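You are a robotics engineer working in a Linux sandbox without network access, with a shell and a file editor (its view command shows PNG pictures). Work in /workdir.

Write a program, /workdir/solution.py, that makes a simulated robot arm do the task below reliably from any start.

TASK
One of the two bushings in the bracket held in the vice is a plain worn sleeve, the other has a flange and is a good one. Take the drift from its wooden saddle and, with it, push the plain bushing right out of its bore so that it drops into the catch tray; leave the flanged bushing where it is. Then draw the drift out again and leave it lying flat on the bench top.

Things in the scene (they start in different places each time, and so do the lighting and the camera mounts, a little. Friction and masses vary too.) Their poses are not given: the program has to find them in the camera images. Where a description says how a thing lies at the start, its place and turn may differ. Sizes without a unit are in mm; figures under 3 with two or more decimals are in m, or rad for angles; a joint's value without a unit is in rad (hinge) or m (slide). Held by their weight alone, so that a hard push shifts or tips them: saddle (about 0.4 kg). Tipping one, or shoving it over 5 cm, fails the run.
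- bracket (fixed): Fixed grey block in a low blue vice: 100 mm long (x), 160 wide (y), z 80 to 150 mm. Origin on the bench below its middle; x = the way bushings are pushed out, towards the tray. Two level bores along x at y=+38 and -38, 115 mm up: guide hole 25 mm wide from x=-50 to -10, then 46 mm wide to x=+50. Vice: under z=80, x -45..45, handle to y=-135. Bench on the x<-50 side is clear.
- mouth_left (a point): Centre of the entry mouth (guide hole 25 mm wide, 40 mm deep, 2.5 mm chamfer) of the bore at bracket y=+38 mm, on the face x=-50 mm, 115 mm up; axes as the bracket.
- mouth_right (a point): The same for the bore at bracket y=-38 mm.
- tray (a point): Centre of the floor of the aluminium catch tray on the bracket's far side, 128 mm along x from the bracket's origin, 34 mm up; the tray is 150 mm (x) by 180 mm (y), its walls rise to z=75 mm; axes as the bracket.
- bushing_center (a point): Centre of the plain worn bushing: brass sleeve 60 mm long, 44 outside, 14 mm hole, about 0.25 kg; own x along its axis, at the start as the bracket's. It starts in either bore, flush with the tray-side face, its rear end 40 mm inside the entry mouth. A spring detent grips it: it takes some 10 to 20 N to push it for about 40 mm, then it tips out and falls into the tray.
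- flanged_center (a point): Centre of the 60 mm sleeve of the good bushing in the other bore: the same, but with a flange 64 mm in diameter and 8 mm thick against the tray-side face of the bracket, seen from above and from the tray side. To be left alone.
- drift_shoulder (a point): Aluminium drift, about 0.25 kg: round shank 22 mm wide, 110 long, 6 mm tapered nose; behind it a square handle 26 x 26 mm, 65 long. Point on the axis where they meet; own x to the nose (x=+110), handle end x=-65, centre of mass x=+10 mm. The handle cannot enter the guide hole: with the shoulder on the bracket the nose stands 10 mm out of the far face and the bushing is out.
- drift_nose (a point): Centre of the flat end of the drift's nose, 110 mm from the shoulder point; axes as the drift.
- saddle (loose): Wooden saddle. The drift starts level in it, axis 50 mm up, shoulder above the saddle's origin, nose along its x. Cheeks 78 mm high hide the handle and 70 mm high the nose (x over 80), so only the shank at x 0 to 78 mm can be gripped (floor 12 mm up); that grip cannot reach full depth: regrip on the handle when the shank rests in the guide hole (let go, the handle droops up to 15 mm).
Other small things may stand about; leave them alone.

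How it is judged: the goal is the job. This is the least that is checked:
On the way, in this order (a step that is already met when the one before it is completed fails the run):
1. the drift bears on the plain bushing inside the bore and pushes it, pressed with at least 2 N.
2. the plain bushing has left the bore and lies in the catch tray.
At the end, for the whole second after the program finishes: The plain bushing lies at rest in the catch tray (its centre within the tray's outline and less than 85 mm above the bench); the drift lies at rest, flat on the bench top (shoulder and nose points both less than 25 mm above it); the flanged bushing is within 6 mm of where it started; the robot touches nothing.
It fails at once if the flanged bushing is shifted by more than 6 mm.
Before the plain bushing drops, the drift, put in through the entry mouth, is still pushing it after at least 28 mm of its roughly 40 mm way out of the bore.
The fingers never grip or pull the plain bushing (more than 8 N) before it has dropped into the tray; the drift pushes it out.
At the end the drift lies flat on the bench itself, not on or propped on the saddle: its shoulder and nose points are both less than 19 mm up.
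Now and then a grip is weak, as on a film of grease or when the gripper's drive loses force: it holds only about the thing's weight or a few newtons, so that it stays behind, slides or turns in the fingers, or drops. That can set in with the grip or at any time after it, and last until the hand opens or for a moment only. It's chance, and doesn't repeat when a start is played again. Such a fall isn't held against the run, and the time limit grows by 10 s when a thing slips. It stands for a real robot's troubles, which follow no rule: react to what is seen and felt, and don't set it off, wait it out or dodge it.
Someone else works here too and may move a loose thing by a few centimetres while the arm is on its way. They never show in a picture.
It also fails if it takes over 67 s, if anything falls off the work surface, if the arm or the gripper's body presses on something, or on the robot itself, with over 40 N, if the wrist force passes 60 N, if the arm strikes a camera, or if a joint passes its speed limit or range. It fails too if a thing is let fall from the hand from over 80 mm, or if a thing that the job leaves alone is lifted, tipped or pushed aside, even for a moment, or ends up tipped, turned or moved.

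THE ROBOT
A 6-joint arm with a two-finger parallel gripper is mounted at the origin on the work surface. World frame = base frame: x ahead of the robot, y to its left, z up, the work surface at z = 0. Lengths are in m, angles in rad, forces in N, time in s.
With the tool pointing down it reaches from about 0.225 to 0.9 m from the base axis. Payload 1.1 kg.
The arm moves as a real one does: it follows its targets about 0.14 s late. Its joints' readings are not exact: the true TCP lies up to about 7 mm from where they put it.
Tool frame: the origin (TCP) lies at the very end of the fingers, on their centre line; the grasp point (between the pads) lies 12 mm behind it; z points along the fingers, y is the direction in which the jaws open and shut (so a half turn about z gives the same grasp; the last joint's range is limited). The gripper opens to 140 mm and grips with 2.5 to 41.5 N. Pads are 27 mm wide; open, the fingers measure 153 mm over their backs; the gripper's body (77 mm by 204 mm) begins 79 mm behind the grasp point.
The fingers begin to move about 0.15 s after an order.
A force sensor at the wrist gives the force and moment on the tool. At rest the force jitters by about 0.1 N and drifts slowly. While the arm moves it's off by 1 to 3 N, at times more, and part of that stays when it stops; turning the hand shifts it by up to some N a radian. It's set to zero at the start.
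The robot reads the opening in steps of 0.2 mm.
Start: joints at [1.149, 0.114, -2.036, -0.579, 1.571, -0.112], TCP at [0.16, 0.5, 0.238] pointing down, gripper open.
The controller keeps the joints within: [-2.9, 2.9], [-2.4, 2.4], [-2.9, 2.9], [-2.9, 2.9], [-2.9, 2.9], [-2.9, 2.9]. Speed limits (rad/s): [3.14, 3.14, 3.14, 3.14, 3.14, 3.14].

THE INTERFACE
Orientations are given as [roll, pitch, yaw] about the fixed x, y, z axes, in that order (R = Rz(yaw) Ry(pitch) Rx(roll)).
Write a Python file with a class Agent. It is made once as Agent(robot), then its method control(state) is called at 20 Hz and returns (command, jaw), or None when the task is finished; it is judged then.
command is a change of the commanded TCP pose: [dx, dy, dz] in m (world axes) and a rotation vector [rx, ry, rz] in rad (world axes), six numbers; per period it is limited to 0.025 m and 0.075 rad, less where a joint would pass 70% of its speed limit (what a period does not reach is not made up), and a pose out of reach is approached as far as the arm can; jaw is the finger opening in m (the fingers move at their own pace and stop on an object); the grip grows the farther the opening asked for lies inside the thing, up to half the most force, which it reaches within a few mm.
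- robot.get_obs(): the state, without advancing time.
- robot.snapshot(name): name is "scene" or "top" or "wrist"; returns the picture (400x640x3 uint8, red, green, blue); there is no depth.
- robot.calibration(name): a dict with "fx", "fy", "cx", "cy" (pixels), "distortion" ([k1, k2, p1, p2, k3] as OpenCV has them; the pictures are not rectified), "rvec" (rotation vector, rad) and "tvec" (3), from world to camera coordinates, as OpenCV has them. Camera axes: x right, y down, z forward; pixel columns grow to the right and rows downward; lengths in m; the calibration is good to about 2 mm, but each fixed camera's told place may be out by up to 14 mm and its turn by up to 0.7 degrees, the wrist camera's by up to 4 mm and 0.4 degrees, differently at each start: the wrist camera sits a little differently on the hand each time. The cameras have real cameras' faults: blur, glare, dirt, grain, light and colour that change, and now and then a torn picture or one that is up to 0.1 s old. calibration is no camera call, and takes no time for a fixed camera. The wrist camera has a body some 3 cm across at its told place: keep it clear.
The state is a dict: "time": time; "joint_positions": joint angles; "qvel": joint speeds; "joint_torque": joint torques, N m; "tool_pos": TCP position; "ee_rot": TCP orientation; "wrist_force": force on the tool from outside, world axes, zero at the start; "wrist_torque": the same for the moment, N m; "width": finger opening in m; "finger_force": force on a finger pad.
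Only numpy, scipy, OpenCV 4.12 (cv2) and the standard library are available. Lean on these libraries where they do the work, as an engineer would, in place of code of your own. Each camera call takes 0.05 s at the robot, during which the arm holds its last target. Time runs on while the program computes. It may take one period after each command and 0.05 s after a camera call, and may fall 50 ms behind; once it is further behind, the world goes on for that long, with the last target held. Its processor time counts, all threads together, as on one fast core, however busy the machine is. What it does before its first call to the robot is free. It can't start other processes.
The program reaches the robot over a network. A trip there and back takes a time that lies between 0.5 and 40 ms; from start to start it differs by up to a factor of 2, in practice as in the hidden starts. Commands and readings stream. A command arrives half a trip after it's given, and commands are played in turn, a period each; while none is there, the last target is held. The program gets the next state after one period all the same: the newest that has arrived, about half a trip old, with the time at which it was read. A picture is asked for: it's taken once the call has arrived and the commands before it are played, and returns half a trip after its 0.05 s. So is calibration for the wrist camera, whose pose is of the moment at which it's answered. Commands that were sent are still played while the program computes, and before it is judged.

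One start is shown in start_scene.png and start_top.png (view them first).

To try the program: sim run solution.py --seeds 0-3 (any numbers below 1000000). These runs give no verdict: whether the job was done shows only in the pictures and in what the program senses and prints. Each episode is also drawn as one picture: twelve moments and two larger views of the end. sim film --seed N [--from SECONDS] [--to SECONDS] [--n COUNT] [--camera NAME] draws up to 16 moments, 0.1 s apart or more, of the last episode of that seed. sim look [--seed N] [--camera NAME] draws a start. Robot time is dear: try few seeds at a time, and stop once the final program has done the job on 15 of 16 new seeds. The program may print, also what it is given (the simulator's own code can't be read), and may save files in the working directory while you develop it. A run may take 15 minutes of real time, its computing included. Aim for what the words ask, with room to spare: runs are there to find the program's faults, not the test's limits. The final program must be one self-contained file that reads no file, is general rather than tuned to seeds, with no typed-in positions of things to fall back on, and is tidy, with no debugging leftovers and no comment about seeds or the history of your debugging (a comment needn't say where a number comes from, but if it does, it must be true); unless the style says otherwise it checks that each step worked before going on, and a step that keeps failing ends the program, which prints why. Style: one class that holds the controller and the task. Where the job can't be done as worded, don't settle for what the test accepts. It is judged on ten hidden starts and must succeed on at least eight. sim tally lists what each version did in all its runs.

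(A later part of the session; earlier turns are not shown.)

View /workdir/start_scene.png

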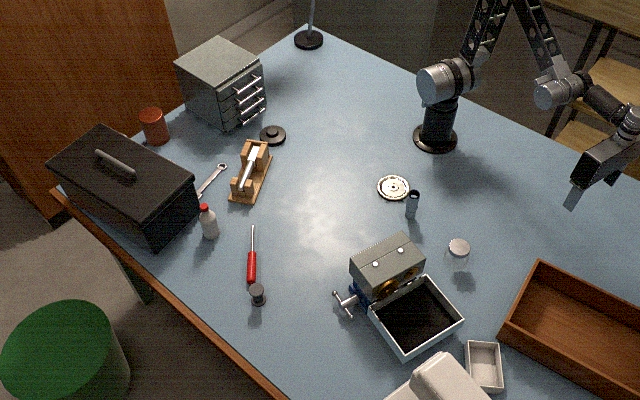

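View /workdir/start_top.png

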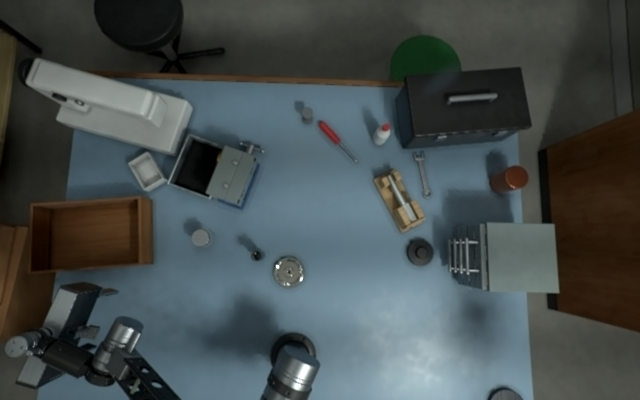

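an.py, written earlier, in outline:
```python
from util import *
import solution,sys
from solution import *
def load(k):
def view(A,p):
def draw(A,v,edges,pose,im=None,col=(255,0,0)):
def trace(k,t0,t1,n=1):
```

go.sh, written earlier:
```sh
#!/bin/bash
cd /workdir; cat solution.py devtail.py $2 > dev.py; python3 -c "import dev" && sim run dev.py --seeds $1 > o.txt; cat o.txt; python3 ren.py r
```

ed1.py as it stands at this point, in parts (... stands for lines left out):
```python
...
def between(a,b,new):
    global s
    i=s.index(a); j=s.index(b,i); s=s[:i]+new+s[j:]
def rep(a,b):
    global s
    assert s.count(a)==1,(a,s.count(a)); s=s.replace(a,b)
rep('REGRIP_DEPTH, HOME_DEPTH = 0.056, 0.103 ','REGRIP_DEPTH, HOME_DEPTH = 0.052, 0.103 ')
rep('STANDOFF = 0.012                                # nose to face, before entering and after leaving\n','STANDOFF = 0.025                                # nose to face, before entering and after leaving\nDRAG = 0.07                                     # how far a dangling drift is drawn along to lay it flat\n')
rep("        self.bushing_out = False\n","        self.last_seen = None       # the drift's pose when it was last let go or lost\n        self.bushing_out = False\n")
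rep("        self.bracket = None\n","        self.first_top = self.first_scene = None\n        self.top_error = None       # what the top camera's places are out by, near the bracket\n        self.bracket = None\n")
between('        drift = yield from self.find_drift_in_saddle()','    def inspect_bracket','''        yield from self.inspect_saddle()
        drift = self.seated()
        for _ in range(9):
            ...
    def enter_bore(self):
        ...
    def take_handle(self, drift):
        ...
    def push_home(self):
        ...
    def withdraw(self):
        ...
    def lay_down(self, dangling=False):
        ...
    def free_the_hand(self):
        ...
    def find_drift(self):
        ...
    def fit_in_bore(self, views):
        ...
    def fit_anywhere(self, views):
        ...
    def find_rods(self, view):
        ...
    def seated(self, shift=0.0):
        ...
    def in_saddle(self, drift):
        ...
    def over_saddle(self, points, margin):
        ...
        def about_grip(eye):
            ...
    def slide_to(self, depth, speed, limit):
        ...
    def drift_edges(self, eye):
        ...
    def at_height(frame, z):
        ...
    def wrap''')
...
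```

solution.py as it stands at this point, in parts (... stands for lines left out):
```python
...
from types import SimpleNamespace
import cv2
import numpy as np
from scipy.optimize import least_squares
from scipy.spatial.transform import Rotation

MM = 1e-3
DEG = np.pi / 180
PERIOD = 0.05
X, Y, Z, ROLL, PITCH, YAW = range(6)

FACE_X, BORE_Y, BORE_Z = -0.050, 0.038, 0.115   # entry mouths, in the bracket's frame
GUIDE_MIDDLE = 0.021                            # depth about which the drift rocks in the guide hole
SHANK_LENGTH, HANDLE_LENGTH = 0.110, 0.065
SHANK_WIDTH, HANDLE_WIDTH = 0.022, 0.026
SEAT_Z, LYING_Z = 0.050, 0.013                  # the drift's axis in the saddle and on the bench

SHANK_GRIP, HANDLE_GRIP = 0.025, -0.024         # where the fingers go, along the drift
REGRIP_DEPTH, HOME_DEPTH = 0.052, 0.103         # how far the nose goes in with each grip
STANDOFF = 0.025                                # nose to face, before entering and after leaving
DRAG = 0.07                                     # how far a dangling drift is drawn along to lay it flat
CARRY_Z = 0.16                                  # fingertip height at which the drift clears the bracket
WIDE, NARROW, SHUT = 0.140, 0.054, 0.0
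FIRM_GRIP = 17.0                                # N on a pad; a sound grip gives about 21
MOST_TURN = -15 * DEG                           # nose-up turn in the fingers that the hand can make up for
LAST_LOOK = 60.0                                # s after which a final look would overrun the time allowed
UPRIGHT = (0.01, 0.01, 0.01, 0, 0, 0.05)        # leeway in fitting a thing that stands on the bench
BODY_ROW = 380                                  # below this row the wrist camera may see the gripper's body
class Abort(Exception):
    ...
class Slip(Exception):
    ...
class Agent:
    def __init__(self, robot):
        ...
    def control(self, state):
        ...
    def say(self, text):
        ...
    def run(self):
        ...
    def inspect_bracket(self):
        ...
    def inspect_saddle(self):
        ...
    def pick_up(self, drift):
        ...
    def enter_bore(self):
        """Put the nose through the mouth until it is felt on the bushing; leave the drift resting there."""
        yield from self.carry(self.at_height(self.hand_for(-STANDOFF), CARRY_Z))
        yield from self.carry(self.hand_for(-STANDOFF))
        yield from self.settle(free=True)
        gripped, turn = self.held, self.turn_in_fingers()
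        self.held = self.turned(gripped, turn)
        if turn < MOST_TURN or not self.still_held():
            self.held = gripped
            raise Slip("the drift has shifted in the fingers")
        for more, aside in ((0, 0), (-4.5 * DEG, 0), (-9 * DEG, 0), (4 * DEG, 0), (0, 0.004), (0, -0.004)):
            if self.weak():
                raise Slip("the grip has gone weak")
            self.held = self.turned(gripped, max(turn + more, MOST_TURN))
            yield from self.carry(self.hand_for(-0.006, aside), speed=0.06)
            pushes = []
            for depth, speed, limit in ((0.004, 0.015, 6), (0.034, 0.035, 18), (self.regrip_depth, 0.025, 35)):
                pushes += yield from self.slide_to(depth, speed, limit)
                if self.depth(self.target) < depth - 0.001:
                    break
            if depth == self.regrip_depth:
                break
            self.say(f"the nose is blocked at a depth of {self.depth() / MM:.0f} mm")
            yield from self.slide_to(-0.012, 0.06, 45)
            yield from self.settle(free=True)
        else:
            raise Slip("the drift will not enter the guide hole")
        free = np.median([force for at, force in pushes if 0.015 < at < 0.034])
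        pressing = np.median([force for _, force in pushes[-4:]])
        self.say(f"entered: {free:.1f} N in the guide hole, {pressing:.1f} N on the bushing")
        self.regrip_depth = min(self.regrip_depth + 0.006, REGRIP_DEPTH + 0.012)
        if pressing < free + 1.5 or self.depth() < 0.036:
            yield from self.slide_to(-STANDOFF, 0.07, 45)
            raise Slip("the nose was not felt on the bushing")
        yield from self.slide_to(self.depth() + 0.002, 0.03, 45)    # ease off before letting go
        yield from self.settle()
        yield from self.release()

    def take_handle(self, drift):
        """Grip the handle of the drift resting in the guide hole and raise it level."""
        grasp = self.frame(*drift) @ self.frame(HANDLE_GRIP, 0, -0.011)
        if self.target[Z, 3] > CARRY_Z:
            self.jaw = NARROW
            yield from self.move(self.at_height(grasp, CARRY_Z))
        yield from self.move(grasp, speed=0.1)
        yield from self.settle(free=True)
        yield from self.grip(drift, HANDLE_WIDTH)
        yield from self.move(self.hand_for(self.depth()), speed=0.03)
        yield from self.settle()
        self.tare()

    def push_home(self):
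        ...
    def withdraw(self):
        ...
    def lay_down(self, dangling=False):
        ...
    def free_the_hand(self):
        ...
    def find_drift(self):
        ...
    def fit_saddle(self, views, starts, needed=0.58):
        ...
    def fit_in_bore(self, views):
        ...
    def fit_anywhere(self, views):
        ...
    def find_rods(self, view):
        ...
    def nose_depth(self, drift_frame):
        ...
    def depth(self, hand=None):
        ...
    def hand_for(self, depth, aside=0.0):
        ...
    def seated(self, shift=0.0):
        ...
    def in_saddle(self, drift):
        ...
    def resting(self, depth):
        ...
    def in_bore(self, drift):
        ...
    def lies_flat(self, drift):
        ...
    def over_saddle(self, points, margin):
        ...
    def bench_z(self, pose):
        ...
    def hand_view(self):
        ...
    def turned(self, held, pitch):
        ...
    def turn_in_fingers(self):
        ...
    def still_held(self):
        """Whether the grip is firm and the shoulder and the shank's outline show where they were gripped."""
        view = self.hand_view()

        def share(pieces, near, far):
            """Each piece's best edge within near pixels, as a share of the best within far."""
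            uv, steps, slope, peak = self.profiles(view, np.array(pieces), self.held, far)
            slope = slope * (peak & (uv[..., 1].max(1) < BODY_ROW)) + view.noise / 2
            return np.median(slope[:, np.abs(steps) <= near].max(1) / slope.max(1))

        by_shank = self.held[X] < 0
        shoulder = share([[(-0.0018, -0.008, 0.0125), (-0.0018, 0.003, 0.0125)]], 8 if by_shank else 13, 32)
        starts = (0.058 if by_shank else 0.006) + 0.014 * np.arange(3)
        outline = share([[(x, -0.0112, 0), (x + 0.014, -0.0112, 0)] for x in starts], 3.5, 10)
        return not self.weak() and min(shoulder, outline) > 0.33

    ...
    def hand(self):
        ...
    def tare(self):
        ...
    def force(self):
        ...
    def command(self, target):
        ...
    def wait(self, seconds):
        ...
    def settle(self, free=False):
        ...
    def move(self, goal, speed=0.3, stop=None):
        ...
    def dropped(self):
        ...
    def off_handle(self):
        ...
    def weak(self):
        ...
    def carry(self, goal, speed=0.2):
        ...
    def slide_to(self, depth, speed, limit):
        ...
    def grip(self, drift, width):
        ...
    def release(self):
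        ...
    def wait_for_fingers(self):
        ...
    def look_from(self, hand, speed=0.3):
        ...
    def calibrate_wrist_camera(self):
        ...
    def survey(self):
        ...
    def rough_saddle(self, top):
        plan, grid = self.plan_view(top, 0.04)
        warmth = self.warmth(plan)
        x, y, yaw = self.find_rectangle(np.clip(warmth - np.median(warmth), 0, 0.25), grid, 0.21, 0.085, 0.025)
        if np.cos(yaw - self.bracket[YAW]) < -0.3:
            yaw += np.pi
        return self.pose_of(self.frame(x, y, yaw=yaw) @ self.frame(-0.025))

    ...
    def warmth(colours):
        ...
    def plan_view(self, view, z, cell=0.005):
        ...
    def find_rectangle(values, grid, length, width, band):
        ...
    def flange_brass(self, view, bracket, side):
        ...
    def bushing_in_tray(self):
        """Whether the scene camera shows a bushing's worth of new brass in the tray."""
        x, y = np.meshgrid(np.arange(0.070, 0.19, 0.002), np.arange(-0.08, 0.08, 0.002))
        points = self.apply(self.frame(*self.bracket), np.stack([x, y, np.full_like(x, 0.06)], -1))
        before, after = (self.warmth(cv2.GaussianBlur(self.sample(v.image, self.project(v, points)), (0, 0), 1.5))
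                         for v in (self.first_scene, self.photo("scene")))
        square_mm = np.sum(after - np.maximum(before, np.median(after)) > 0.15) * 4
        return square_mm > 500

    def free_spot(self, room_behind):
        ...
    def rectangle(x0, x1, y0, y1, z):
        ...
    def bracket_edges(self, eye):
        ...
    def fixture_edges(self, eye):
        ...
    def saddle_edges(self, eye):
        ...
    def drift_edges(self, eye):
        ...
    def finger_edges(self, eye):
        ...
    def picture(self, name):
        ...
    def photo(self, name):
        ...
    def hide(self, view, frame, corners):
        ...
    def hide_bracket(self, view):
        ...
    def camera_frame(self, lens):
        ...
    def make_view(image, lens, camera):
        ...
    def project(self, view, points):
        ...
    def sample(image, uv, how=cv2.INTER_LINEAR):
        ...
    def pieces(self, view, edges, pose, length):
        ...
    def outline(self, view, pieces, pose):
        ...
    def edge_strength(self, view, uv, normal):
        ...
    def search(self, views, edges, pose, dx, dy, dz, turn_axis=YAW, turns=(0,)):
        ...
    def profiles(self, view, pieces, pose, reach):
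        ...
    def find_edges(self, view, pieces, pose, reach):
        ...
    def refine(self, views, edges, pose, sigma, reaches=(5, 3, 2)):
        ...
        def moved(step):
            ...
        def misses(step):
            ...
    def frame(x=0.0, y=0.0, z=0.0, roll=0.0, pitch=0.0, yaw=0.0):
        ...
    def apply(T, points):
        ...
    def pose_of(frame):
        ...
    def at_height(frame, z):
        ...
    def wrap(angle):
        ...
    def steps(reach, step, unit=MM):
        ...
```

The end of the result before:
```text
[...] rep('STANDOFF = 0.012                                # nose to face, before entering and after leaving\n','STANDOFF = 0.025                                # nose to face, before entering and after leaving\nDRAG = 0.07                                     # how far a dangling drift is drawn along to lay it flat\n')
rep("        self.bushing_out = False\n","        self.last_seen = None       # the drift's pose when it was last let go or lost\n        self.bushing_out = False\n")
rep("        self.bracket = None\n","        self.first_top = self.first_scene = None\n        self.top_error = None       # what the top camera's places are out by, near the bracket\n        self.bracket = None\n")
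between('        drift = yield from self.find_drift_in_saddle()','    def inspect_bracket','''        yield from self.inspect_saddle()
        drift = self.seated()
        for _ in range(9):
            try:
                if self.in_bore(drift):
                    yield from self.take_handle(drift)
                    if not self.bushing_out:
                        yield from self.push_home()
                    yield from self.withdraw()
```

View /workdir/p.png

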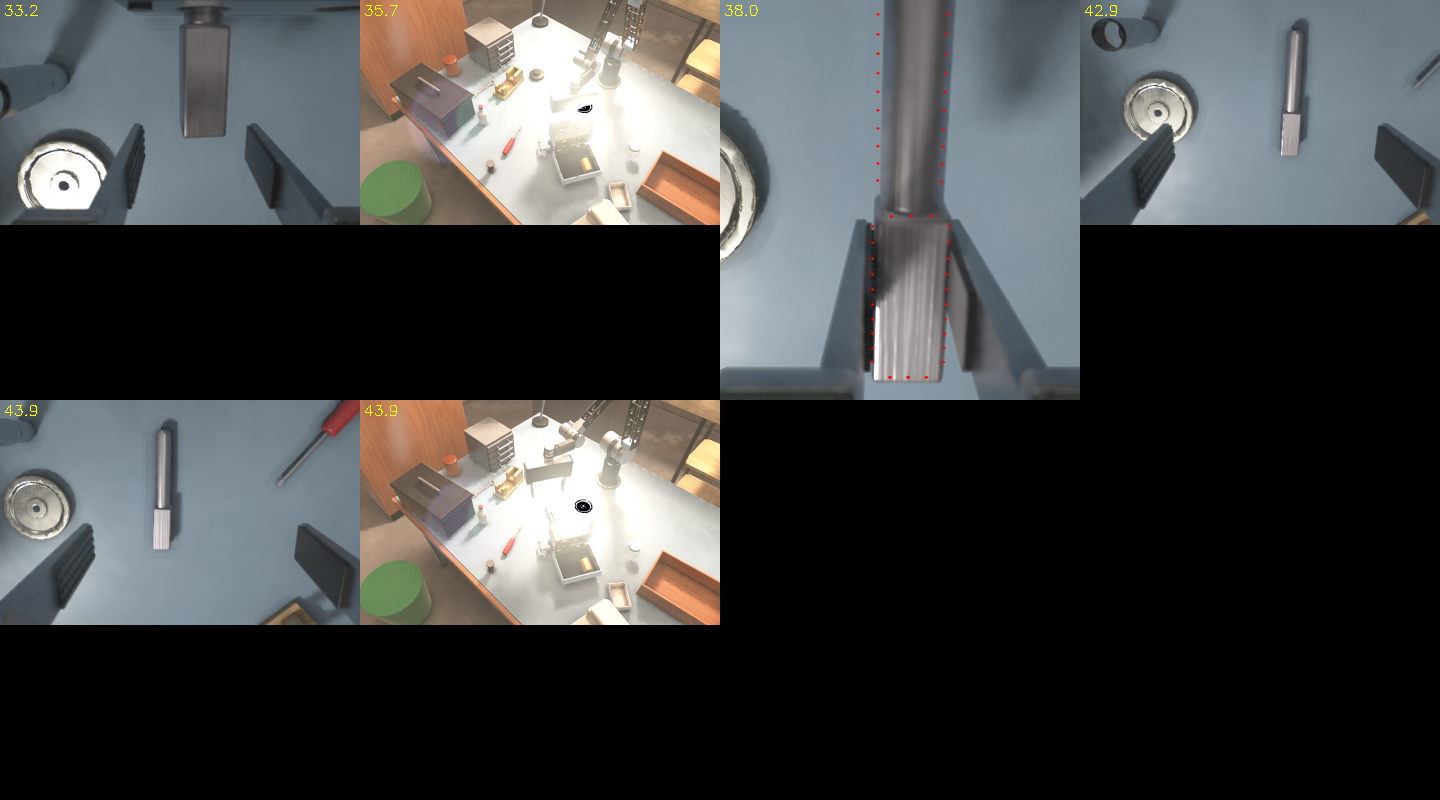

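```bash
cd /workdir; cp solution.py v22.py; cat > ed11.py <<'E'
exec(open('ed1.py').read().split("rep('REGRIP")[0])
rep("GUIDE_MIDDLE = 0.021 ","BRACKET_TOP = 0.150\nGUIDE_MIDDLE = 0.021 ")
between("        for more, aside in ((0, 0)","            yield from self.carry(self.hand_for(-0.006","""        for feel, aside in ((turn != 0, 0), (True, 0), (False, -0.004), (False, 0.004)):
            if self.weak():
                raise Slip("the grip has gone weak")
            if feel:
                yield from self.feel_nose_height()
""")
rep('''    def take_handle(self, drift):''','''    def feel_nose_height(self):
        """Lower the nose on to the bracket's top, which tells the drift's turn better than a picture does."""
        resting = BRACKET_TOP - BORE_Z + SHANK_WIDTH / 2
        for depth in (-STANDOFF, 0.014):
            yield from self.carry(self.frame(z=resting + 0.011) @ self.hand_for(depth))
        yield from self.settle(free=True)
        nose, heights = np.array((SHANK_LENGTH, 0, 0)), []
        while len(heights) < 45 and self.force()[Z] < 1.5:
            yield self.command(self.frame(z=-0.0006) @ self.target)
            heights.append(self.apply(np.linalg.inv(self.mouth) @ self.hand() @ self.frame(*self.held), nose)[Z])
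        touched = self.force()[Z] >= 1.5
        yield from self.carry(self.frame(z=0.008) @ self.target)
        yield from self.carry(self.at_height(self.hand_for(-STANDOFF), self.target[Z, 3]))
        if touched:
            self.held = self.turned(self.held, (heights[-1] - resting) / (SHANK_LENGTH + self.held[X]))
            self.say(f"by touch, the drift has turned {self.held[PITCH] / DEG:.0f} degrees in the fingers")
        if not touched or self.held[PITCH] < MOST_TURN:
            raise Slip("the drift has turned too far in the fingers")
        yield from self.carry(self.hand_for(-STANDOFF))
        yield from self.settle(free=True)

    def take_handle(self, drift):''')
rep("""        outline = share([[(x, -0.0112, 0), (x + 0.014, -0.0112, 0)] for x in starts], 3.5, 10)
""","""        outline = max(share([[(x, y, 0), (x + 0.014, y, 0)] for x in starts], 3.5, 10) for y in (-0.0112, 0.0112))
""")
rep("np.median(after)) > 0.15) * 4","np.median(after)) > 0.08) * 4")
rep("""        if np.cos(yaw - self.bracket[YAW]) < -0.3:
""","""        easy_for_wrist = (self.bracket[YAW] + np.arctan2(y, x)) / 2
        if np.cos(yaw - easy_for_wrist) < 0:
""")
open('solution.py','w').write(s)
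E
python3 ed11.py
cat > fake_A.py <<'E'
Dev=Agent
class Agent(Dev):
    def turn_in_fingers(s): return -5*DEG
E
./go.sh 203 fake_A.py; python3 -c "
from an import *
trace(203,14.3,22,1)"
```

```text
seed 203: ran (39.66 s, 1.0 s of it while the program computed)
  peaks (forces smoothed over 0.04 s; joint_speed as a share of its limit): {'wrist_N': 8.33, 'joint_speed': 0.37}
  printed:
      4.1 s  bracket: edge support 0.94, flange left 0.06, right 0.19
     10.1 s  gripped: 21.4 mm, 21 N
     17.1 s  by touch, the drift has turned -1 degrees in the fingers
     20.6 s  entered: 0.7 N in the guide hole, 7.6 N on the bushing
     22.2 s  the drift is 48 mm into the bore (score 0.75)
     23.1 s  gripped: 26.1 mm, 20 N
     25.7 s  pushed from 47 to 103 mm with up to 7 N
     26.2 s  trouble: the push fell short
     27.2 s  the drift is 103 mm into the bore (score 0.59)
     28.6 s  gripped: 26.7 mm, 20 N
     29.6 s  pushed from 103 to 103 mm with up to 0 N
     37.8 s  the drift is at [437. -73.  14.] mm (score 0.82)
     37.8 s  done: the bushing is out but cannot be seen in the tray, and the drift lies flat on the bench
    d/v_1799216759135_16215.pkl [0.5309 0.1159 0.0012 0.     0.     1.0143] [ 0.4231 -0.3986  0.0032  0.      0.      0.1926]
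seed 203 drawn, picture: /workdir/pics/film_68_203.png
1 run
14.32 d -25.6 [-110.1    0.5   -7.6    0. ] [-109.5    0.    -8.4] F [-0.1  0.7 -3. ] M [-0.5 -5.7 -0.6] 21.4 20.7
14.38 d -25.4 [-109.9    0.    -7.8   -0. ] [-109.5    0.    -8.4] F [ 0.1  0.3 -2.2] M [-0.6 -4.  -0.4] 21.4 20.7
14.43 d -25.2 [-109.7   -0.4   -7.5   -0.1] [-109.5    0.    -8.4] F [-0.1  0.1 -1.5] M [-2.  -4.5 -1.7] 21.4 20.8
14.47 d -25.1 [-109.6   -0.6   -7.4   -0.1] [-109.5    0.    -8.4] F [ 0.1 -0.2 -1.8] M [-4.5 -4.   0.4] 21.4 20.7
14.53 d -25.4 [-109.6   -0.7   -7.3   -0.1] [-109.6   -0.7   -5.8] F [0. 0. 0.] M [-1.7 -3.8  0.4] 21.4 20.7
14.77 d -25.2 [-109.4   -0.6   -7.3   -0.1] [-109.6   -0.6   -1.5] F [-0.2  0.3  0.2] M [-2.5 -2.5  0.3] 21.4 20.7
14.82 d -25.3 [-109.4   -0.6   -7.3   -0.1] [-109.7   -0.6    4.8] F [ 0.1  0.3 -0.1] M [-5.  -6.1  0.9] 21.4 20.7
14.87 d -25.7 [-109.9    0.2   -7.2    0.1] [-109.8   -0.5   12.4] F [-0.1  0.1 -0.5] M [-4.3 -5.  -0.4] 21.4 20.7
14.92 d -26.3 [-110.6    1.4   -5.8    0.5] [-109.9   -0.4   20.7] F [-0.6  0.4 -1. ] M [ 2.2 -3.  -0.1] 21.4 20.7
14.97 d -26.4 [-110.9    1.8   -2.     0.9] [-110.    -0.2   29. ] F [-1.6 -0.2 -1.5] M [-0.7 -5.8 -0.3] 21.4 20.7
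15.02 d -26.3 [-110.8    1.7    4.1    1.5] [-110.1   -0.2   36.6] F [-0.8  0.6 -0.9] M [-2.4 -6.3 -0.5] 21.4 20.7
15.07 d -26.0 [-110.7    1.4   11.6    2.1] [-110.2   -0.1   42.8] F [-0.6 -0.2 -1.2] M [ 0.4 -7.6 -0.9] 21.4 20.7
15.12 d -25.7 [-110.5    1.1   19.8    2.7] [-110.2   -0.    47.1] F [-0.2  1.1 -0.3] M [-1.5 -9.8 -0.2] 21.4 20.7
15.17 d -25.3 [-110.2    0.8   28.     3.3] [-110.2    0.    48.7] F [0.2 0.1 0.3] M [ -2.8 -10.9   0.1] 21.4 20.7
15.22 d -25.0 [-110.     0.5   35.4    3.9] [-108.5    0.    48.7] F [-0.7  0.2 -0.4] M [ -1.  -12.1   0.1] 21.4 20.7
15.27 d -24.6 [-109.7    0.2   41.4    4.3] [-104.1    0.    48.7] F [-0.5 -0.2  1. ] M [ -1.3 -11.9  -0.2] 21.4 20.7
15.32 d -24.2 [-109.4    0.1   45.4    4.5] [-97.9   0.   48.7] F [0.5 0.2 0.2] M [ -3.1 -11.5   0.8] 21.4 20.7
15.37 d -23.2 [-108.4    0.2   47.2    4.7] [-90.7   0.   48.7] F [-0.3  0.2  0.3] M [-1.7 -6.9  1.2] 21.4 20.7
15.42 d -20.8 [-106.     0.6   47.8    4.9] [-83.6   0.   48.7] F [-0.3 -0.1  1. ] M [-0.8 -7.5 -0.3] 21.4 20.7
15.47 d -16.5 [-101.7    0.8   47.9    4.9] [-77.3   0.   48.7] F [-0.5  0.   1.5] M [-2.1 -8.5  1.3] 21.4 20.8
15.52 d -10.8 [-96.    0.8  47.8   5. ] [-72.9  -0.   48.7] F [-0.8  0.9  0.1] M [ -1.  -10.2   0.2] 21.4 20.7
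15.57 d -4.3 [-89.6   0.6  47.7   5. ] [-71.2   0.   48.7] F [ 0.5  0.4 -0.1] M [ -2.1 -15.    0.3] 21.4 20.7
15.62 d 2.1 [-83.1   0.5  47.6   5. ] [-71.2   0.   48.7] F [ 1.7 -0.1 -0. ] M [ -2.3 -19.    0.8] 21.4 20.7
15.67 d 7.5 [-77.7   0.5  47.5   5. ] [-71.2   0.   48.7] F [ 2.  -0.1 -0.6] M [ -1.6 -23.6   0.3] 21.4 20.7
15.72 d 11.1 [-74.1   0.5  47.4   5. ] [-71.2   0.   48.7] F [ 0.8  0.2 -0.5] M [ -2.8 -24.3   0.2] 21.4 20.7
15.77 d 12.9 [-72.3   0.6  47.4   5.1] [-71.2   0.   48.7] F [ 0.5  0.9 -0.1] M [ -1.9 -20.3   0.7] 21.4 20.7
15.82 d 13.6 [-71.6   0.7  47.5   5.1] [-71.2   0.   48.7] F [0.5 0.1 0.4] M [ -0.8 -17.8  -0.1] 21.4 20.7
15.87 d 13.8 [-71.4   0.7  47.6   5.1] [-71.2   0.   48.7] F [-0.   0.2  0.1] M [ -0.7 -15.3  -0.2] 21.4 20.7
15.92 d 13.8 [-71.4   0.7  47.6   5.1] [-71.4   0.7  47. ] F [0. 0. 0.] M [ -1.6 -14.6   0.7] 21.4 20.7
15.97 d 13.9 [-71.4   0.7  47.6   5.1] [-71.4   0.7  46.4] F [ 0.2 -0.1 -0. ] M [ -1.2 -15.7  -0.6] 21.4 20.7
16.02 d 13.9 [-71.3   0.7  47.7   5.1] [-71.4   0.7  45.8] F [ 0.2 -0.3  0.1] M [ -1.3 -14.   -0.5] 21.4 20.7
16.07 d 13.9 [-71.3   0.7  47.6   5.1] [-71.4   0.7  45.2] F [ 0.2 -0.1  0.2] M [ -2.  -14.6   2. ] 21.4 20.7
16.12 d 14.0 [-71.2   0.5  47.5   5. ] [-71.4   0.7  44.6] F [ 0.4 -0.4  0.4] M [ -1.2 -13.9  -0.6] 21.4 20.7
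16.17 d 14.2 [-71.    0.1  47.4   5. ] [-71.4   0.7  44. ] F [ 0.1 -0.5 -0.2] M [ -0.6 -16.    0.2] 21.4 20.7
16.22 d 14.4 [-70.8  -0.2  47.1   5. ] [-71.4   0.7  43.4] F [ 0.2 -0.5  0.3] M [ -2.5 -14.7   0.1] 21.4 20.7
16.27 d 14.4 [-70.8  -0.2  46.4   5. ] [-71.4   0.7  42.8] F [-0.2  0.1  0.6] M [ -2.6 -15.7   0. ] 21.4 20.7
16.32 d 14.3 [-70.9  -0.1  45.6   5. ] [-71.4   0.7  42.2] F [0.2 0.2 0.3] M [ -2.  -12.9  -1.4] 21.4 20.7
16.37 d 14.2 [-71.    0.1  44.8   5. ] [-71.4   0.7  41.6] F [-0.1 -0.2  0.6] M [ -2.8 -13.2  -0.7] 21.4 20.7
16.42 d 14.3 [-71.    0.1  44.2   5. ] [-71.4   0.7  41. ] F [-0.3  0.   1.3] M [  0.6 -15.4   0.2] 21.4 20.7
16.47 d 14.4 [-70.9  -0.   43.7   5. ] [-71.4   0.7  42.3] F [-0.1 -0.1  2. ] M [  2.  -17.4   1.5] 21.4 20.7
16.52 d 14.5 [-70.8  -0.1  43.2   4.9] [-71.4   0.7  45. ] F [-0.3  0.2  3. ] M [  5.4 -18.6   2.3] 21.4 20.8
16.57 d 14.5 [-70.7  -0.2  42.9   4.9] [-71.4   0.7  47.8] F [-0.2 -0.   3.1] M [  2.5 -19.5   1.2] 21.4 20.7
16.62 d 14.5 [-70.7  -0.1  43.    4.9] [-71.4   0.7  49. ] F [ 0.3 -0.7  2.9] M [ -8.1 -33.2   1.4] 21.4 20.7
16.67 d 14.2 [-71.1   0.5  43.5   5. ] [-73.1   0.7  49. ] F [ 0.9 -0.   1.5] M [ -7.7 -31.4  -1.1] 21.4 20.7
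16.72 d 13.7 [-71.5   1.2  44.8   5.1] [-77.5   0.6  49. ] F [ 0.3 -0.1  0.4] M [ -0.9 -15.7  -1.2] 21.4 20.7
16.77 d 13.5 [-71.7   1.5  46.4   5.1] [-83.7   0.5  49. ] F [ 0.5 -1.  -0.1] M [  0.3 -18.1  -1.5] 21.4 20.7
16.82 d 12.9 [-72.4   1.2  47.9   5. ] [-90.8   0.3  49. ] F [ 1.3 -0.5 -0.4] M [  4.6 -20.2  -1.2] 21.4 20.7
16.87 d 10.7 [-74.5   0.4  49.1   5. ] [-97.9   0.2  49. ] F [ 1.3 -1.   0.8] M [ -4.6 -25.6   0.6] 21.4 20.7
16.92 d 6.2 [-79.    0.2  49.5   5. ] [-104.2    0.1   49. ] F [ 1.3 -1.   0.7] M [ -3.7 -22.2   1.6] 21.4 20.7
16.97 d 0.1 [-85.1   0.3  49.4   5. ] [-108.6    0.    49. ] F [ 0.7 -1.3  0.4] M [ -0.9 -18.7  -0.6] 21.4 20.8
17.02 d -6.7 [-91.9   0.3  49.3   5. ] [-110.2    0.    49. ] F [ 1.  -2.1  0.5] M [ -1.6 -13.2  -0.8] 21.4 20.7
17.07 d -13.2 [-98.4   0.3  49.3   5. ] [-110.2    0.    47.4] F [-0.  -1.4  0.3] M [-1.6 -9.7 -0. ] 21.4 20.7
17.12 d -18.6 [-103.8    0.2   49.4    5. ] [-110.2    0.    43.1] F [-0.4 -1.1  0.5] M [-1.2 -6.1 -0.9] 21.4 20.7
17.17 d -22.1 [-107.3   -0.1   49.4    4.9] [-110.1    0.    36.6] F [ 0.3 -0.4  0.7] M [-0.4 -6.2 -0.2] 21.4 20.7
17.22 d -23.8 [-108.9   -0.6   48.9    4.8] [-110.1    0.    28.8] F [-0.5 -0.2  1. ] M [ 0.2 -8.  -0.9] 21.4 20.7
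17.27 d -24.1 [-109.2   -1.3   47.     4.5] [-110.     0.    20.3] F [0.7 0.1 1.5] M [ -1.4 -11.2  -0. ] 21.4 20.7
17.32 d -24.1 [-109.2   -1.7   42.9    4.1] [-109.9   -0.    11.8] F [ 0.7 -0.5  1.3] M [ -2.3 -11.5   0.7] 21.4 20.7
17.37 d -24.1 [-109.2   -1.8   36.7    3.7] [-109.9   -0.     4. ] F [-1. -1.  1.] M [ -1.8 -11.9  -0. ] 21.4 20.7
17.42 d -24.2 [-109.3   -1.6   29.1    3.2] [-109.8    0.    -2.4] F [-0.8 -0.9 -0.3] M [ -3.3 -11.    0.5] 21.4 20.7
17.47 d -24.4 [-109.4   -1.3   20.7    2.7] [-109.8   -0.    -6.7] F [-0.2 -0.4 -0. ] M [ -1.9 -10.   -0.1] 21.4 20.8
17.52 d -24.7 [-109.6   -1.    12.4    2.2] [-109.8   -0.    -8.3] F [ 0.5 -0.8 -0.8] M [-1.2 -8.7  1. ] 21.4 20.7
17.57 d -25.0 [-109.9   -0.5    4.8    1.8] [-109.8   -0.    -8.3] F [ 0.7 -0.1 -0.9] M [-1.6 -9.4 -0.3] 21.4 20.7
17.62 d -25.3 [-110.2   -0.    -1.3    1.5] [-109.8   -0.    -8.3] F [ 1.  -0.1 -1.3] M [-1.4 -6.3 -1.1] 21.4 20.7
17.67 d -25.6 [-110.4    0.4   -5.4    1.3] [-109.8   -0.    -8.3] F [ 0.1 -0.5 -0.9] M [-2.  -7.5 -0.4] 21.4 20.7
17.72 d -25.6 [-110.4    0.5   -7.4    1.1] [-109.8   -0.    -8.3] F [ 1.  -0.4 -0.1] M [-0.  -5.6  0.3] 21.4 20.7
17.77 d -25.3 [-110.1    0.1   -7.7    1. ] [-109.8   -0.    -8.3] F [ 0.7 -0.6  0.4] M [-0.7 -7.4  0.9] 21.4 20.7
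17.82 d -25.0 [-109.7   -0.5   -7.4    0.9] [-109.8   -0.    -8.3] F [ 0.1 -0.   0.6] M [-2.2 -6.   1.4] 21.4 20.7
17.87 d -24.8 [-109.5   -0.7   -7.1    0.9] [-109.8   -0.    -8.3] F [ 0.1 -0.3  0.1] M [-2.5 -5.6 -0.9] 21.4 20.7
17.92 d -24.7 [-109.4   -0.8   -7.1    0.8] [-108.4   -0.8   -7.1] F [0. 0. 0.] M [-2.1 -5.8  1.4] 21.4 20.7
17.97 d -24.6 [-109.4   -0.9   -7.     0.8] [-105.7   -0.7   -7.3] F [ 0.3 -0.2 -0. ] M [-2.6 -7.6  1.7] 21.4 20.7
18.02 d -24.6 [-109.4   -0.9   -7.     0.8] [-102.1   -0.5   -7.6] F [ 0.3  0.2 -0.1] M [-0.7 -6.  -0.4] 21.4 20.7
18.07 d -24.4 [-109.1   -0.6   -7.3    0.8] [-98.1  -0.3  -7.8] F [ 0.1 -0.2  0.7] M [-3.2 -1.9  0.5] 21.4 20.7
18.12 d -23.1 [-107.9   -0.1   -7.7    0.8] [-94.5  -0.2  -8.1] F [-0.1 -0.2  0.3] M [0.5 0.5 0.6] 21.4 20.7
18.17 d -20.5 [-105.3   -0.1   -8.     0.8] [-91.8  -0.   -8.3] F [0.5 0.5 0.3] M [-0.4 -2.8  0.3] 21.4 20.7
18.22 d -17.1 [-101.9   -0.    -8.2    0.9] [-90.8  -0.   -8.3] F [-0.1 -0.7 -0.7] M [-2.8 -6.5  0.3] 21.4 20.7
18.27 d -13.4 [-98.2   0.   -8.5   0.9] [-90.1  -0.   -8.3] F [-0.2  0.1 -0.5] M [-1.7 -8.9  0.3] 21.4 20.7
18.32 d -10.2 [-95.    0.1  -8.8   0.9] [-89.4  -0.   -8.3] F [ 0.5  1.  -0.5] M [ -1.3 -11.9   1.1] 21.4 20.7
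18.37 d -8.0 [-92.8   0.3  -9.    0.9] [-88.6  -0.   -8.3] F [-0.2  0.4 -0.6] M [-1.3 -9.5  0.3] 21.4 20.7
18.42 d -6.5 [-91.3   0.5  -9.2   0.9] [-87.9  -0.   -8.3] F [ 0.4  0.3 -0.8] M [-2.2 -9.   0.9] 21.4 20.7
18.47 d -5.5 [-90.2   0.6  -9.2   0.9] [-87.2  -0.   -8.3] F [-0.1 -0.2 -0.4] M [-0.5 -5.8 -0.7] 21.4 20.7
18.52 d -4.6 [-89.4   0.6  -9.2   0.9] [-86.5   0.   -8.3] F [ 0.2  0.2 -0.6] M [-0.9 -7.   0.6] 21.4 20.7
18.57 d -3.9 [-88.7   0.6  -9.2   0.9] [-85.8   0.   -8.3] F [-0.   0.1 -0.5] M [-2.5 -7.5 -0.1] 21.4 20.7
18.62 d -3.2 [-88.    0.6  -9.1   0.9] [-85.1   0.   -8.3] F [ 0.2  0.  -0.5] M [-2.8 -6.   1. ] 21.4 20.7
18.67 d -2.5 [-87.3   0.5  -9.1   0.9] [-84.4   0.   -8.3] F [ 0.4  0.3 -0.5] M [-2.8 -6.8  0.4] 21.4 20.7
18.72 d -1.8 [-86.5   0.5  -9.1   0.9] [-83.6   0.   -8.3] F [ 0.4  0.4 -0.1] M [-2.3 -6.4 -0.9] 21.4 20.7
18.77 d -1.0 [-85.8   0.5  -9.1   0.9] [-82.9   0.   -8.3] F [ 0.4 -0.1  0.2] M [-3.1 -8.  -0.4] 21.4 20.7
18.82 d -0.3 [-85.1   0.5  -9.1   0.9] [-82.2   0.   -8.3] F [ 0.5 -0.2  0.3] M [-1.3 -5.4 -0.1] 21.4 20.7
18.87 d 0.4 [-84.4   0.5  -9.1   0.9] [-81.5   0.   -8.3] F [ 0.1 -0.4  0.2] M [-1.9 -6.8  0.6] 21.4 20.7
18.92 d 1.1 [-83.7   0.5  -9.1   0.9] [-80.8   0.   -8.3] F [ 0.6 -0.3 -0.1] M [-1.  -5.1 -0.7] 21.4 20.7
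18.97 d 1.8 [-83.    0.5  -9.1   0.9] [-79.1   0.   -8.3] F [ 0.5  0.3 -0.4] M [-2.5 -6.3 -0.8] 21.4 20.7
19.02 d 2.5 [-82.2   0.5  -9.1   0.9] [-77.4   0.   -8.3] F [ 0.3 -0.2 -0.5] M [-1.1 -6.2  0.7] 21.4 20.7
19.07 d 3.4 [-81.4   0.5  -9.1   0.9] [-75.8   0.   -8.3] F [ 0.2 -0.3  0.1] M [-6.4 -0.3 -1. ] 21.4 20.7
19.12 d 4.5 [-80.3   0.3  -9.    0.9] [-74.1   0.   -8.3] F [-0.4 -0.4  0.1] M [-17.7   5.7  -4.4] 21.4 20.7
19.17 d 5.9 [-78.8  -0.   -8.8   0.9] [-72.4  -0.   -8.3] F [-0.7 -1.4  0.7] M [-26.8  15.5  -8.2] 21.4 20.8
19.22 d 7.6 [-77.1  -0.3  -8.6   0.9] [-70.8  -0.   -8.3] F [ 0.4 -1.   1.1] M [-27.5 -11.8  -9.1] 21.4 20.8
19.27 d 9.4 [-75.4  -0.4  -8.5   0.9] [-69.1  -0.   -8.3] F [-0.2 -0.8  1.3] M [-29.9  -6.6  -9.4] 21.4 20.8
19.32 d 11.0 [-73.7  -0.4  -8.5   0.9] [-67.4  -0.   -8.3] F [-0.1 -1.8  1.1] M [-33.7  -7.5 -10.6] 21.4 20.8
19.37 d 12.7 [-72.1  -0.4  -8.6   0.9] [-65.8  -0.1  -8.3] F [-0.1 -1.8  1.3] M [-39.1  -6.7 -13.1] 21.4 20.8
19.42 d 14.3 [-70.4  -0.3  -8.6   0.9] [-64.1  -0.1  -8.3] F [-0.8 -1.9  1.7] M [-43.4  -4.3 -13.7] 21.6 20.8
19.47 d 16.0 [-68.8  -0.3  -8.6   0.9] [-62.4  -0.1  -8.3] F [-0.5 -1.6  2.1] M [-48.1  -4.1 -15.4] 21.6 20.8
19.52 d 17.7 [-67.1  -0.3  -8.6   0.9] [-60.8  -0.1  -8.3] F [-0.6 -2.1  1.3] M [-49.6  -5.2 -15.8] 21.6 20.8
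19.57 d 19.3 [-65.5  -0.2  -8.7   0.9] [-59.1  -0.2  -8.3] F [-0.4 -3.2  1.1] M [-53.   -5.2 -16.2] 21.6 20.8
19.62 d 21.0 [-63.8  -0.2  -8.7   0.9] [-57.4  -0.3  -8.2] F [-0.1 -3.4  2.1] M [-54.8  -3.5 -16.4] 21.6 20.8
19.67 d 22.6 [-62.2  -0.2  -8.7   0.9] [-55.8  -0.4  -8.2] F [-0.8 -3.   1.9] M [-57.   -3.6 -16.8] 21.6 20.8
19.72 d 24.3 [-60.5  -0.2  -8.7   0.9] [-54.1  -0.5  -8.2] F [-0.9 -3.1  1.8] M [-58.3  -1.7 -16.2] 21.6 20.8
19.77 d 25.9 [-58.9  -0.2  -8.7   0.9] [-52.4  -0.5  -8.1] F [-0.5 -2.5  2.4] M [-59.2  -2.7 -16.9] 21.6 20.8
19.82 d 27.6 [-57.2  -0.2  -8.7   0.9] [-50.8  -0.6  -8.1] F [-0.6 -2.8  1.9] M [-58.2  -4.3 -15.5] 21.6 20.8
19.87 d 29.2 [-55.5  -0.3  -8.7   0.9] [-49.6  -0.6  -8.1] F [-0.7 -2.7  2. ] M [-58.5  -1.5 -15.1] 21.6 20.8
19.92 d 30.9 [-53.9  -0.3  -8.7   0.9] [-48.4  -0.7  -8.1] F [-0.7 -2.8  1.8] M [-59.5  -1.8 -15.2] 21.6 20.8
19.97 d 32.5 [-52.3  -0.3  -8.7   0.9] [-47.2  -0.8  -8. ] F [-0.7 -2.8  2.6] M [-59.1  -2.5 -14.9] 21.6 20.8
20.02 d 34.0 [-50.8  -0.3  -8.7   0.9] [-46.   -0.8  -8. ] F [-0.8 -2.2  2. ] M [-59.1  -3.8 -14.4] 21.6 20.8
20.07 d 35.3 [-49.5  -0.3  -8.7   0.9] [-44.8  -0.9  -7.9] F [-0.9 -2.9  2.6] M [-59.1  -0.7 -13. ] 21.6 20.8
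20.12 d 36.5 [-48.3  -0.3  -8.7   0.9] [-43.6  -0.9  -7.9] F [-1.1 -2.5  2. ] M [-58.   -2.1 -12.5] 21.6 20.8
20.17 d 37.7 [-47.1  -0.3  -8.7   0.9] [-42.4  -1.   -7.8] F [-1.6 -2.5  2.6] M [-56.   -3.8 -11.9] 21.6 20.8
20.22 d 38.9 [-45.9  -0.3  -8.7   0.9] [-41.2  -1.   -7.8] F [-1.2 -2.4  3. ] M [-54.6  -3.9 -11.7] 21.6 20.8
20.27 d 40.1 [-44.7  -0.3  -8.7   0.9] [-40.   -1.1  -7.7] F [-0.7 -2.2  2.4] M [-53.4  -2.4 -12.2] 21.6 20.8
20.32 d 41.1 [-43.7  -0.4  -8.7   1. ] [-38.8  -1.1  -7.6] F [-3.5 -2.   3.3] M [-47.8  62.8  -9.2] 21.4 20.8
20.37 d 41.2 [-43.6  -0.5  -9.    1.1] [-37.6  -1.1  -7.5] F [-7.  -2.5  4.9] M [-53.4 125.3  -6.6] 21.4 20.8
20.42 d 41.9 [-42.9  -0.5  -9.1   1.2] [-36.4  -1.2  -7.3] F [-7.6 -2.   5.3] M [-51.3 127.6  -4.4] 21.4 20.8
20.47 d 42.9 [-41.9  -0.5  -9.1   1.2] [-35.2  -1.2  -7.2] F [-7.5 -1.9  5.1] M [-46.9 125.7  -4.6] 21.4 20.8
20.52 d 44.0 [-40.8  -0.5  -9.    1.2] [-34.   -1.2  -7. ] F [-7.6 -2.1  5.2] M [-44.1 125.3  -4.3] 21.4 20.8
20.57 d 45.1 [-39.7  -0.5  -9.    1.2] [-32.8  -1.3  -6.9] F [-6.8 -1.9  4.9] M [-42.7 124.2  -5.4] 21.4 20.8
20.62 d 46.3 [-38.5  -0.4  -8.9   1.2] [-34.   -1.3  -6.7] F [-6.9 -1.4  4.8] M [-41.  123.2  -4.8] 21.4 20.8
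20.67 d 47.4 [-37.4  -0.4  -8.8   1.2] [-35.3  -1.3  -6.6] F [-7.3 -1.3  4.4] M [-42.  124.2  -5.9] 21.4 20.8
20.72 d 48.3 [-36.5  -0.4  -8.7   1.2] [-36.5  -1.3  -6.5] F [-6.2 -1.7  3.9] M [-39.3 113.5  -5.7] 21.4 20.8
20.77 d 48.6 [-36.2  -0.3  -8.7   1.2] [-36.5  -1.3  -6.5] F [-5.6 -2.   3.6] M [-43.4  96.   -6.3] 21.4 20.8
20.82 d 48.6 [-36.2  -0.3  -8.6   1.2] [-36.5  -1.3  -6.5] F [-5.1 -2.1  2.9] M [-44.2  85.   -8.4] 21.4 20.8
20.87 d 48.6 [-36.2  -0.3  -8.5   1.1] [-36.5  -1.3  -6.5] F [-3.6 -2.1  1.8] M [-41.9  63.   -9.3] 21.4 20.8
20.92 d 48.6 [-36.2  -0.2  -8.3   1.1] [-36.5  -1.3  -6.5] F [-2.9 -2.2  1.6] M [-49.7  43.2 -13.9] 21.6 20.8
20.97 d 0.0 [-36.2  -0.2  -8.2   1. ] [-36.5  -1.3  -6.5] F [-2.4 -2.5  1. ] M [-50.4  37.8 -14.7] 21.6 20.8
21.02 d 0.0 [-36.2  -0.2  -8.1   1. ] [-36.5  -1.3  -6.5] F [-2.  -2.4  0.8] M [-50.5  31.9 -14.1] 21.6 20.8
21.07 d 0.0 [-36.2  -0.2  -8.    1. ] [-36.5  -1.3  -6.5] F [-2.1 -2.6  0.9] M [-51.4  25.6 -16.3] 21.6 20.8
21.12 d 0.0 [-36.2  -0.1  -7.9   1. ] [-36.5  -1.3  -6.5] F [-1.3 -2.4  0.5] M [-50.5  20.4 -15. ] 21.6 20.8
21.17 d 0.0 [-35.8   0.2  -7.8   0.9] [-36.5  -1.3  -6.5] F [0.8 0.5 1.9] M [ 1.9 -4.2  0.3] 24.9 0.0
21.22 d 0.0 [-35.9   0.2  -7.7   0.9] [-36.5  -1.3  -6.5] F [0.1 0.1 2.2] M [-2.2  0.8  1.4] 33.3 0.0
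21.27 d 0.0 [-35.8   0.2  -7.6   0.9] [-38.2  -1.3  -6.9] F [ 0.3 -0.1  2.2] M [-2.5  0.2 -0. ] 38.8 0.0
21.32 d 0.0 [-35.8   0.1  -7.5   0.8] [-42.6  -1.1  -8. ] F [0.  0.2 2. ] M [-3.  -0.4 -0.8] 40.6 0.0
21.37 d 0.0 [-35.9  -0.   -7.4   0.8] [-49.1  -1.   -9.7] F [0.2 0.  2.1] M [-1.1 -2.7 -0.2] 41.2 0.0
21.42 d 0.0 [-36.9  -0.3  -7.5   0.6] [-56.7  -0.8 -11.7] F [0.8 0.1 2.4] M [-2.7 -4.6 -1. ] 41.4 0.0
21.47 d 0.0 [-39.6  -0.5  -8.    0.3] [-64.8  -0.5 -13.8] F [1.9 0.8 1.6] M [-1.7 -7.  -0.9] 45.1 0.0
21.52 d 0.0 [-44.3  -0.5  -9.2  -0.2] [-72.4  -0.3 -15.8] F [0.9 0.  1.4] M [-1.8 -6.2 -0.2] 53.5 0.0
21.57 d 0.0 [-50.7  -0.3 -10.9  -0.7] [-78.9  -0.2 -17.4] F [0.1 0.3 1.8] M [-1.7 -2.1 -0.5] 63.0 0.0
21.62 d 0.0 [-58.    0.  -12.9  -1.4] [-83.3  -0.  -18.6] F [-1.6  0.7  0.8] M [-1.3 -0.6 -0.5] 67.5 0.0
21.67 d 0.0 [-65.6   0.3 -15.   -2.1] [-85.  -0. -19.] F [-0.1  0.4  2.3] M [-1.5  3.8 -0.1] 69.1 0.0
21.72 d 0.0 [-72.7   0.7 -16.9  -2.7] [-85.  -0. -19.] F [0.  0.1 1.9] M [-0.6  8.4 -0.7] 69.7 0.0
21.77 d 0.0 [-78.5   1.  -18.5  -3.2] [-85.  -0. -19.] F [-0.8  0.2  2.3] M [ 0.2 12.   0.3] 69.9 0.0
21.82 d 0.0 [-82.4   1.2 -19.5  -3.5] [-85.  -0. -19.] F [-1.4 -0.5  2.1] M [-0.4 11.2 -0.3] 69.9 0.0
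21.87 d 0.0 [-84.2   1.  -19.9  -3.7] [-85.  -0. -19.] F [0.  0.1 2.1] M [-1.2  9.8  0.3] 69.9 0.0
21.92 d 0.0 [-84.8   0.7 -19.9  -3.9] [-85.  -0. -19.] F [0.5 0.2 2. ] M [-1.4  8.  -0.6] 70.1 0.0
21.97 d 0.0 [-84.8   0.4 -19.7  -4. ] [-85.  -0. -19.] F [0.5 0.1 2.3] M [-2.2  5.9  0.5] 70.1 0.0
```

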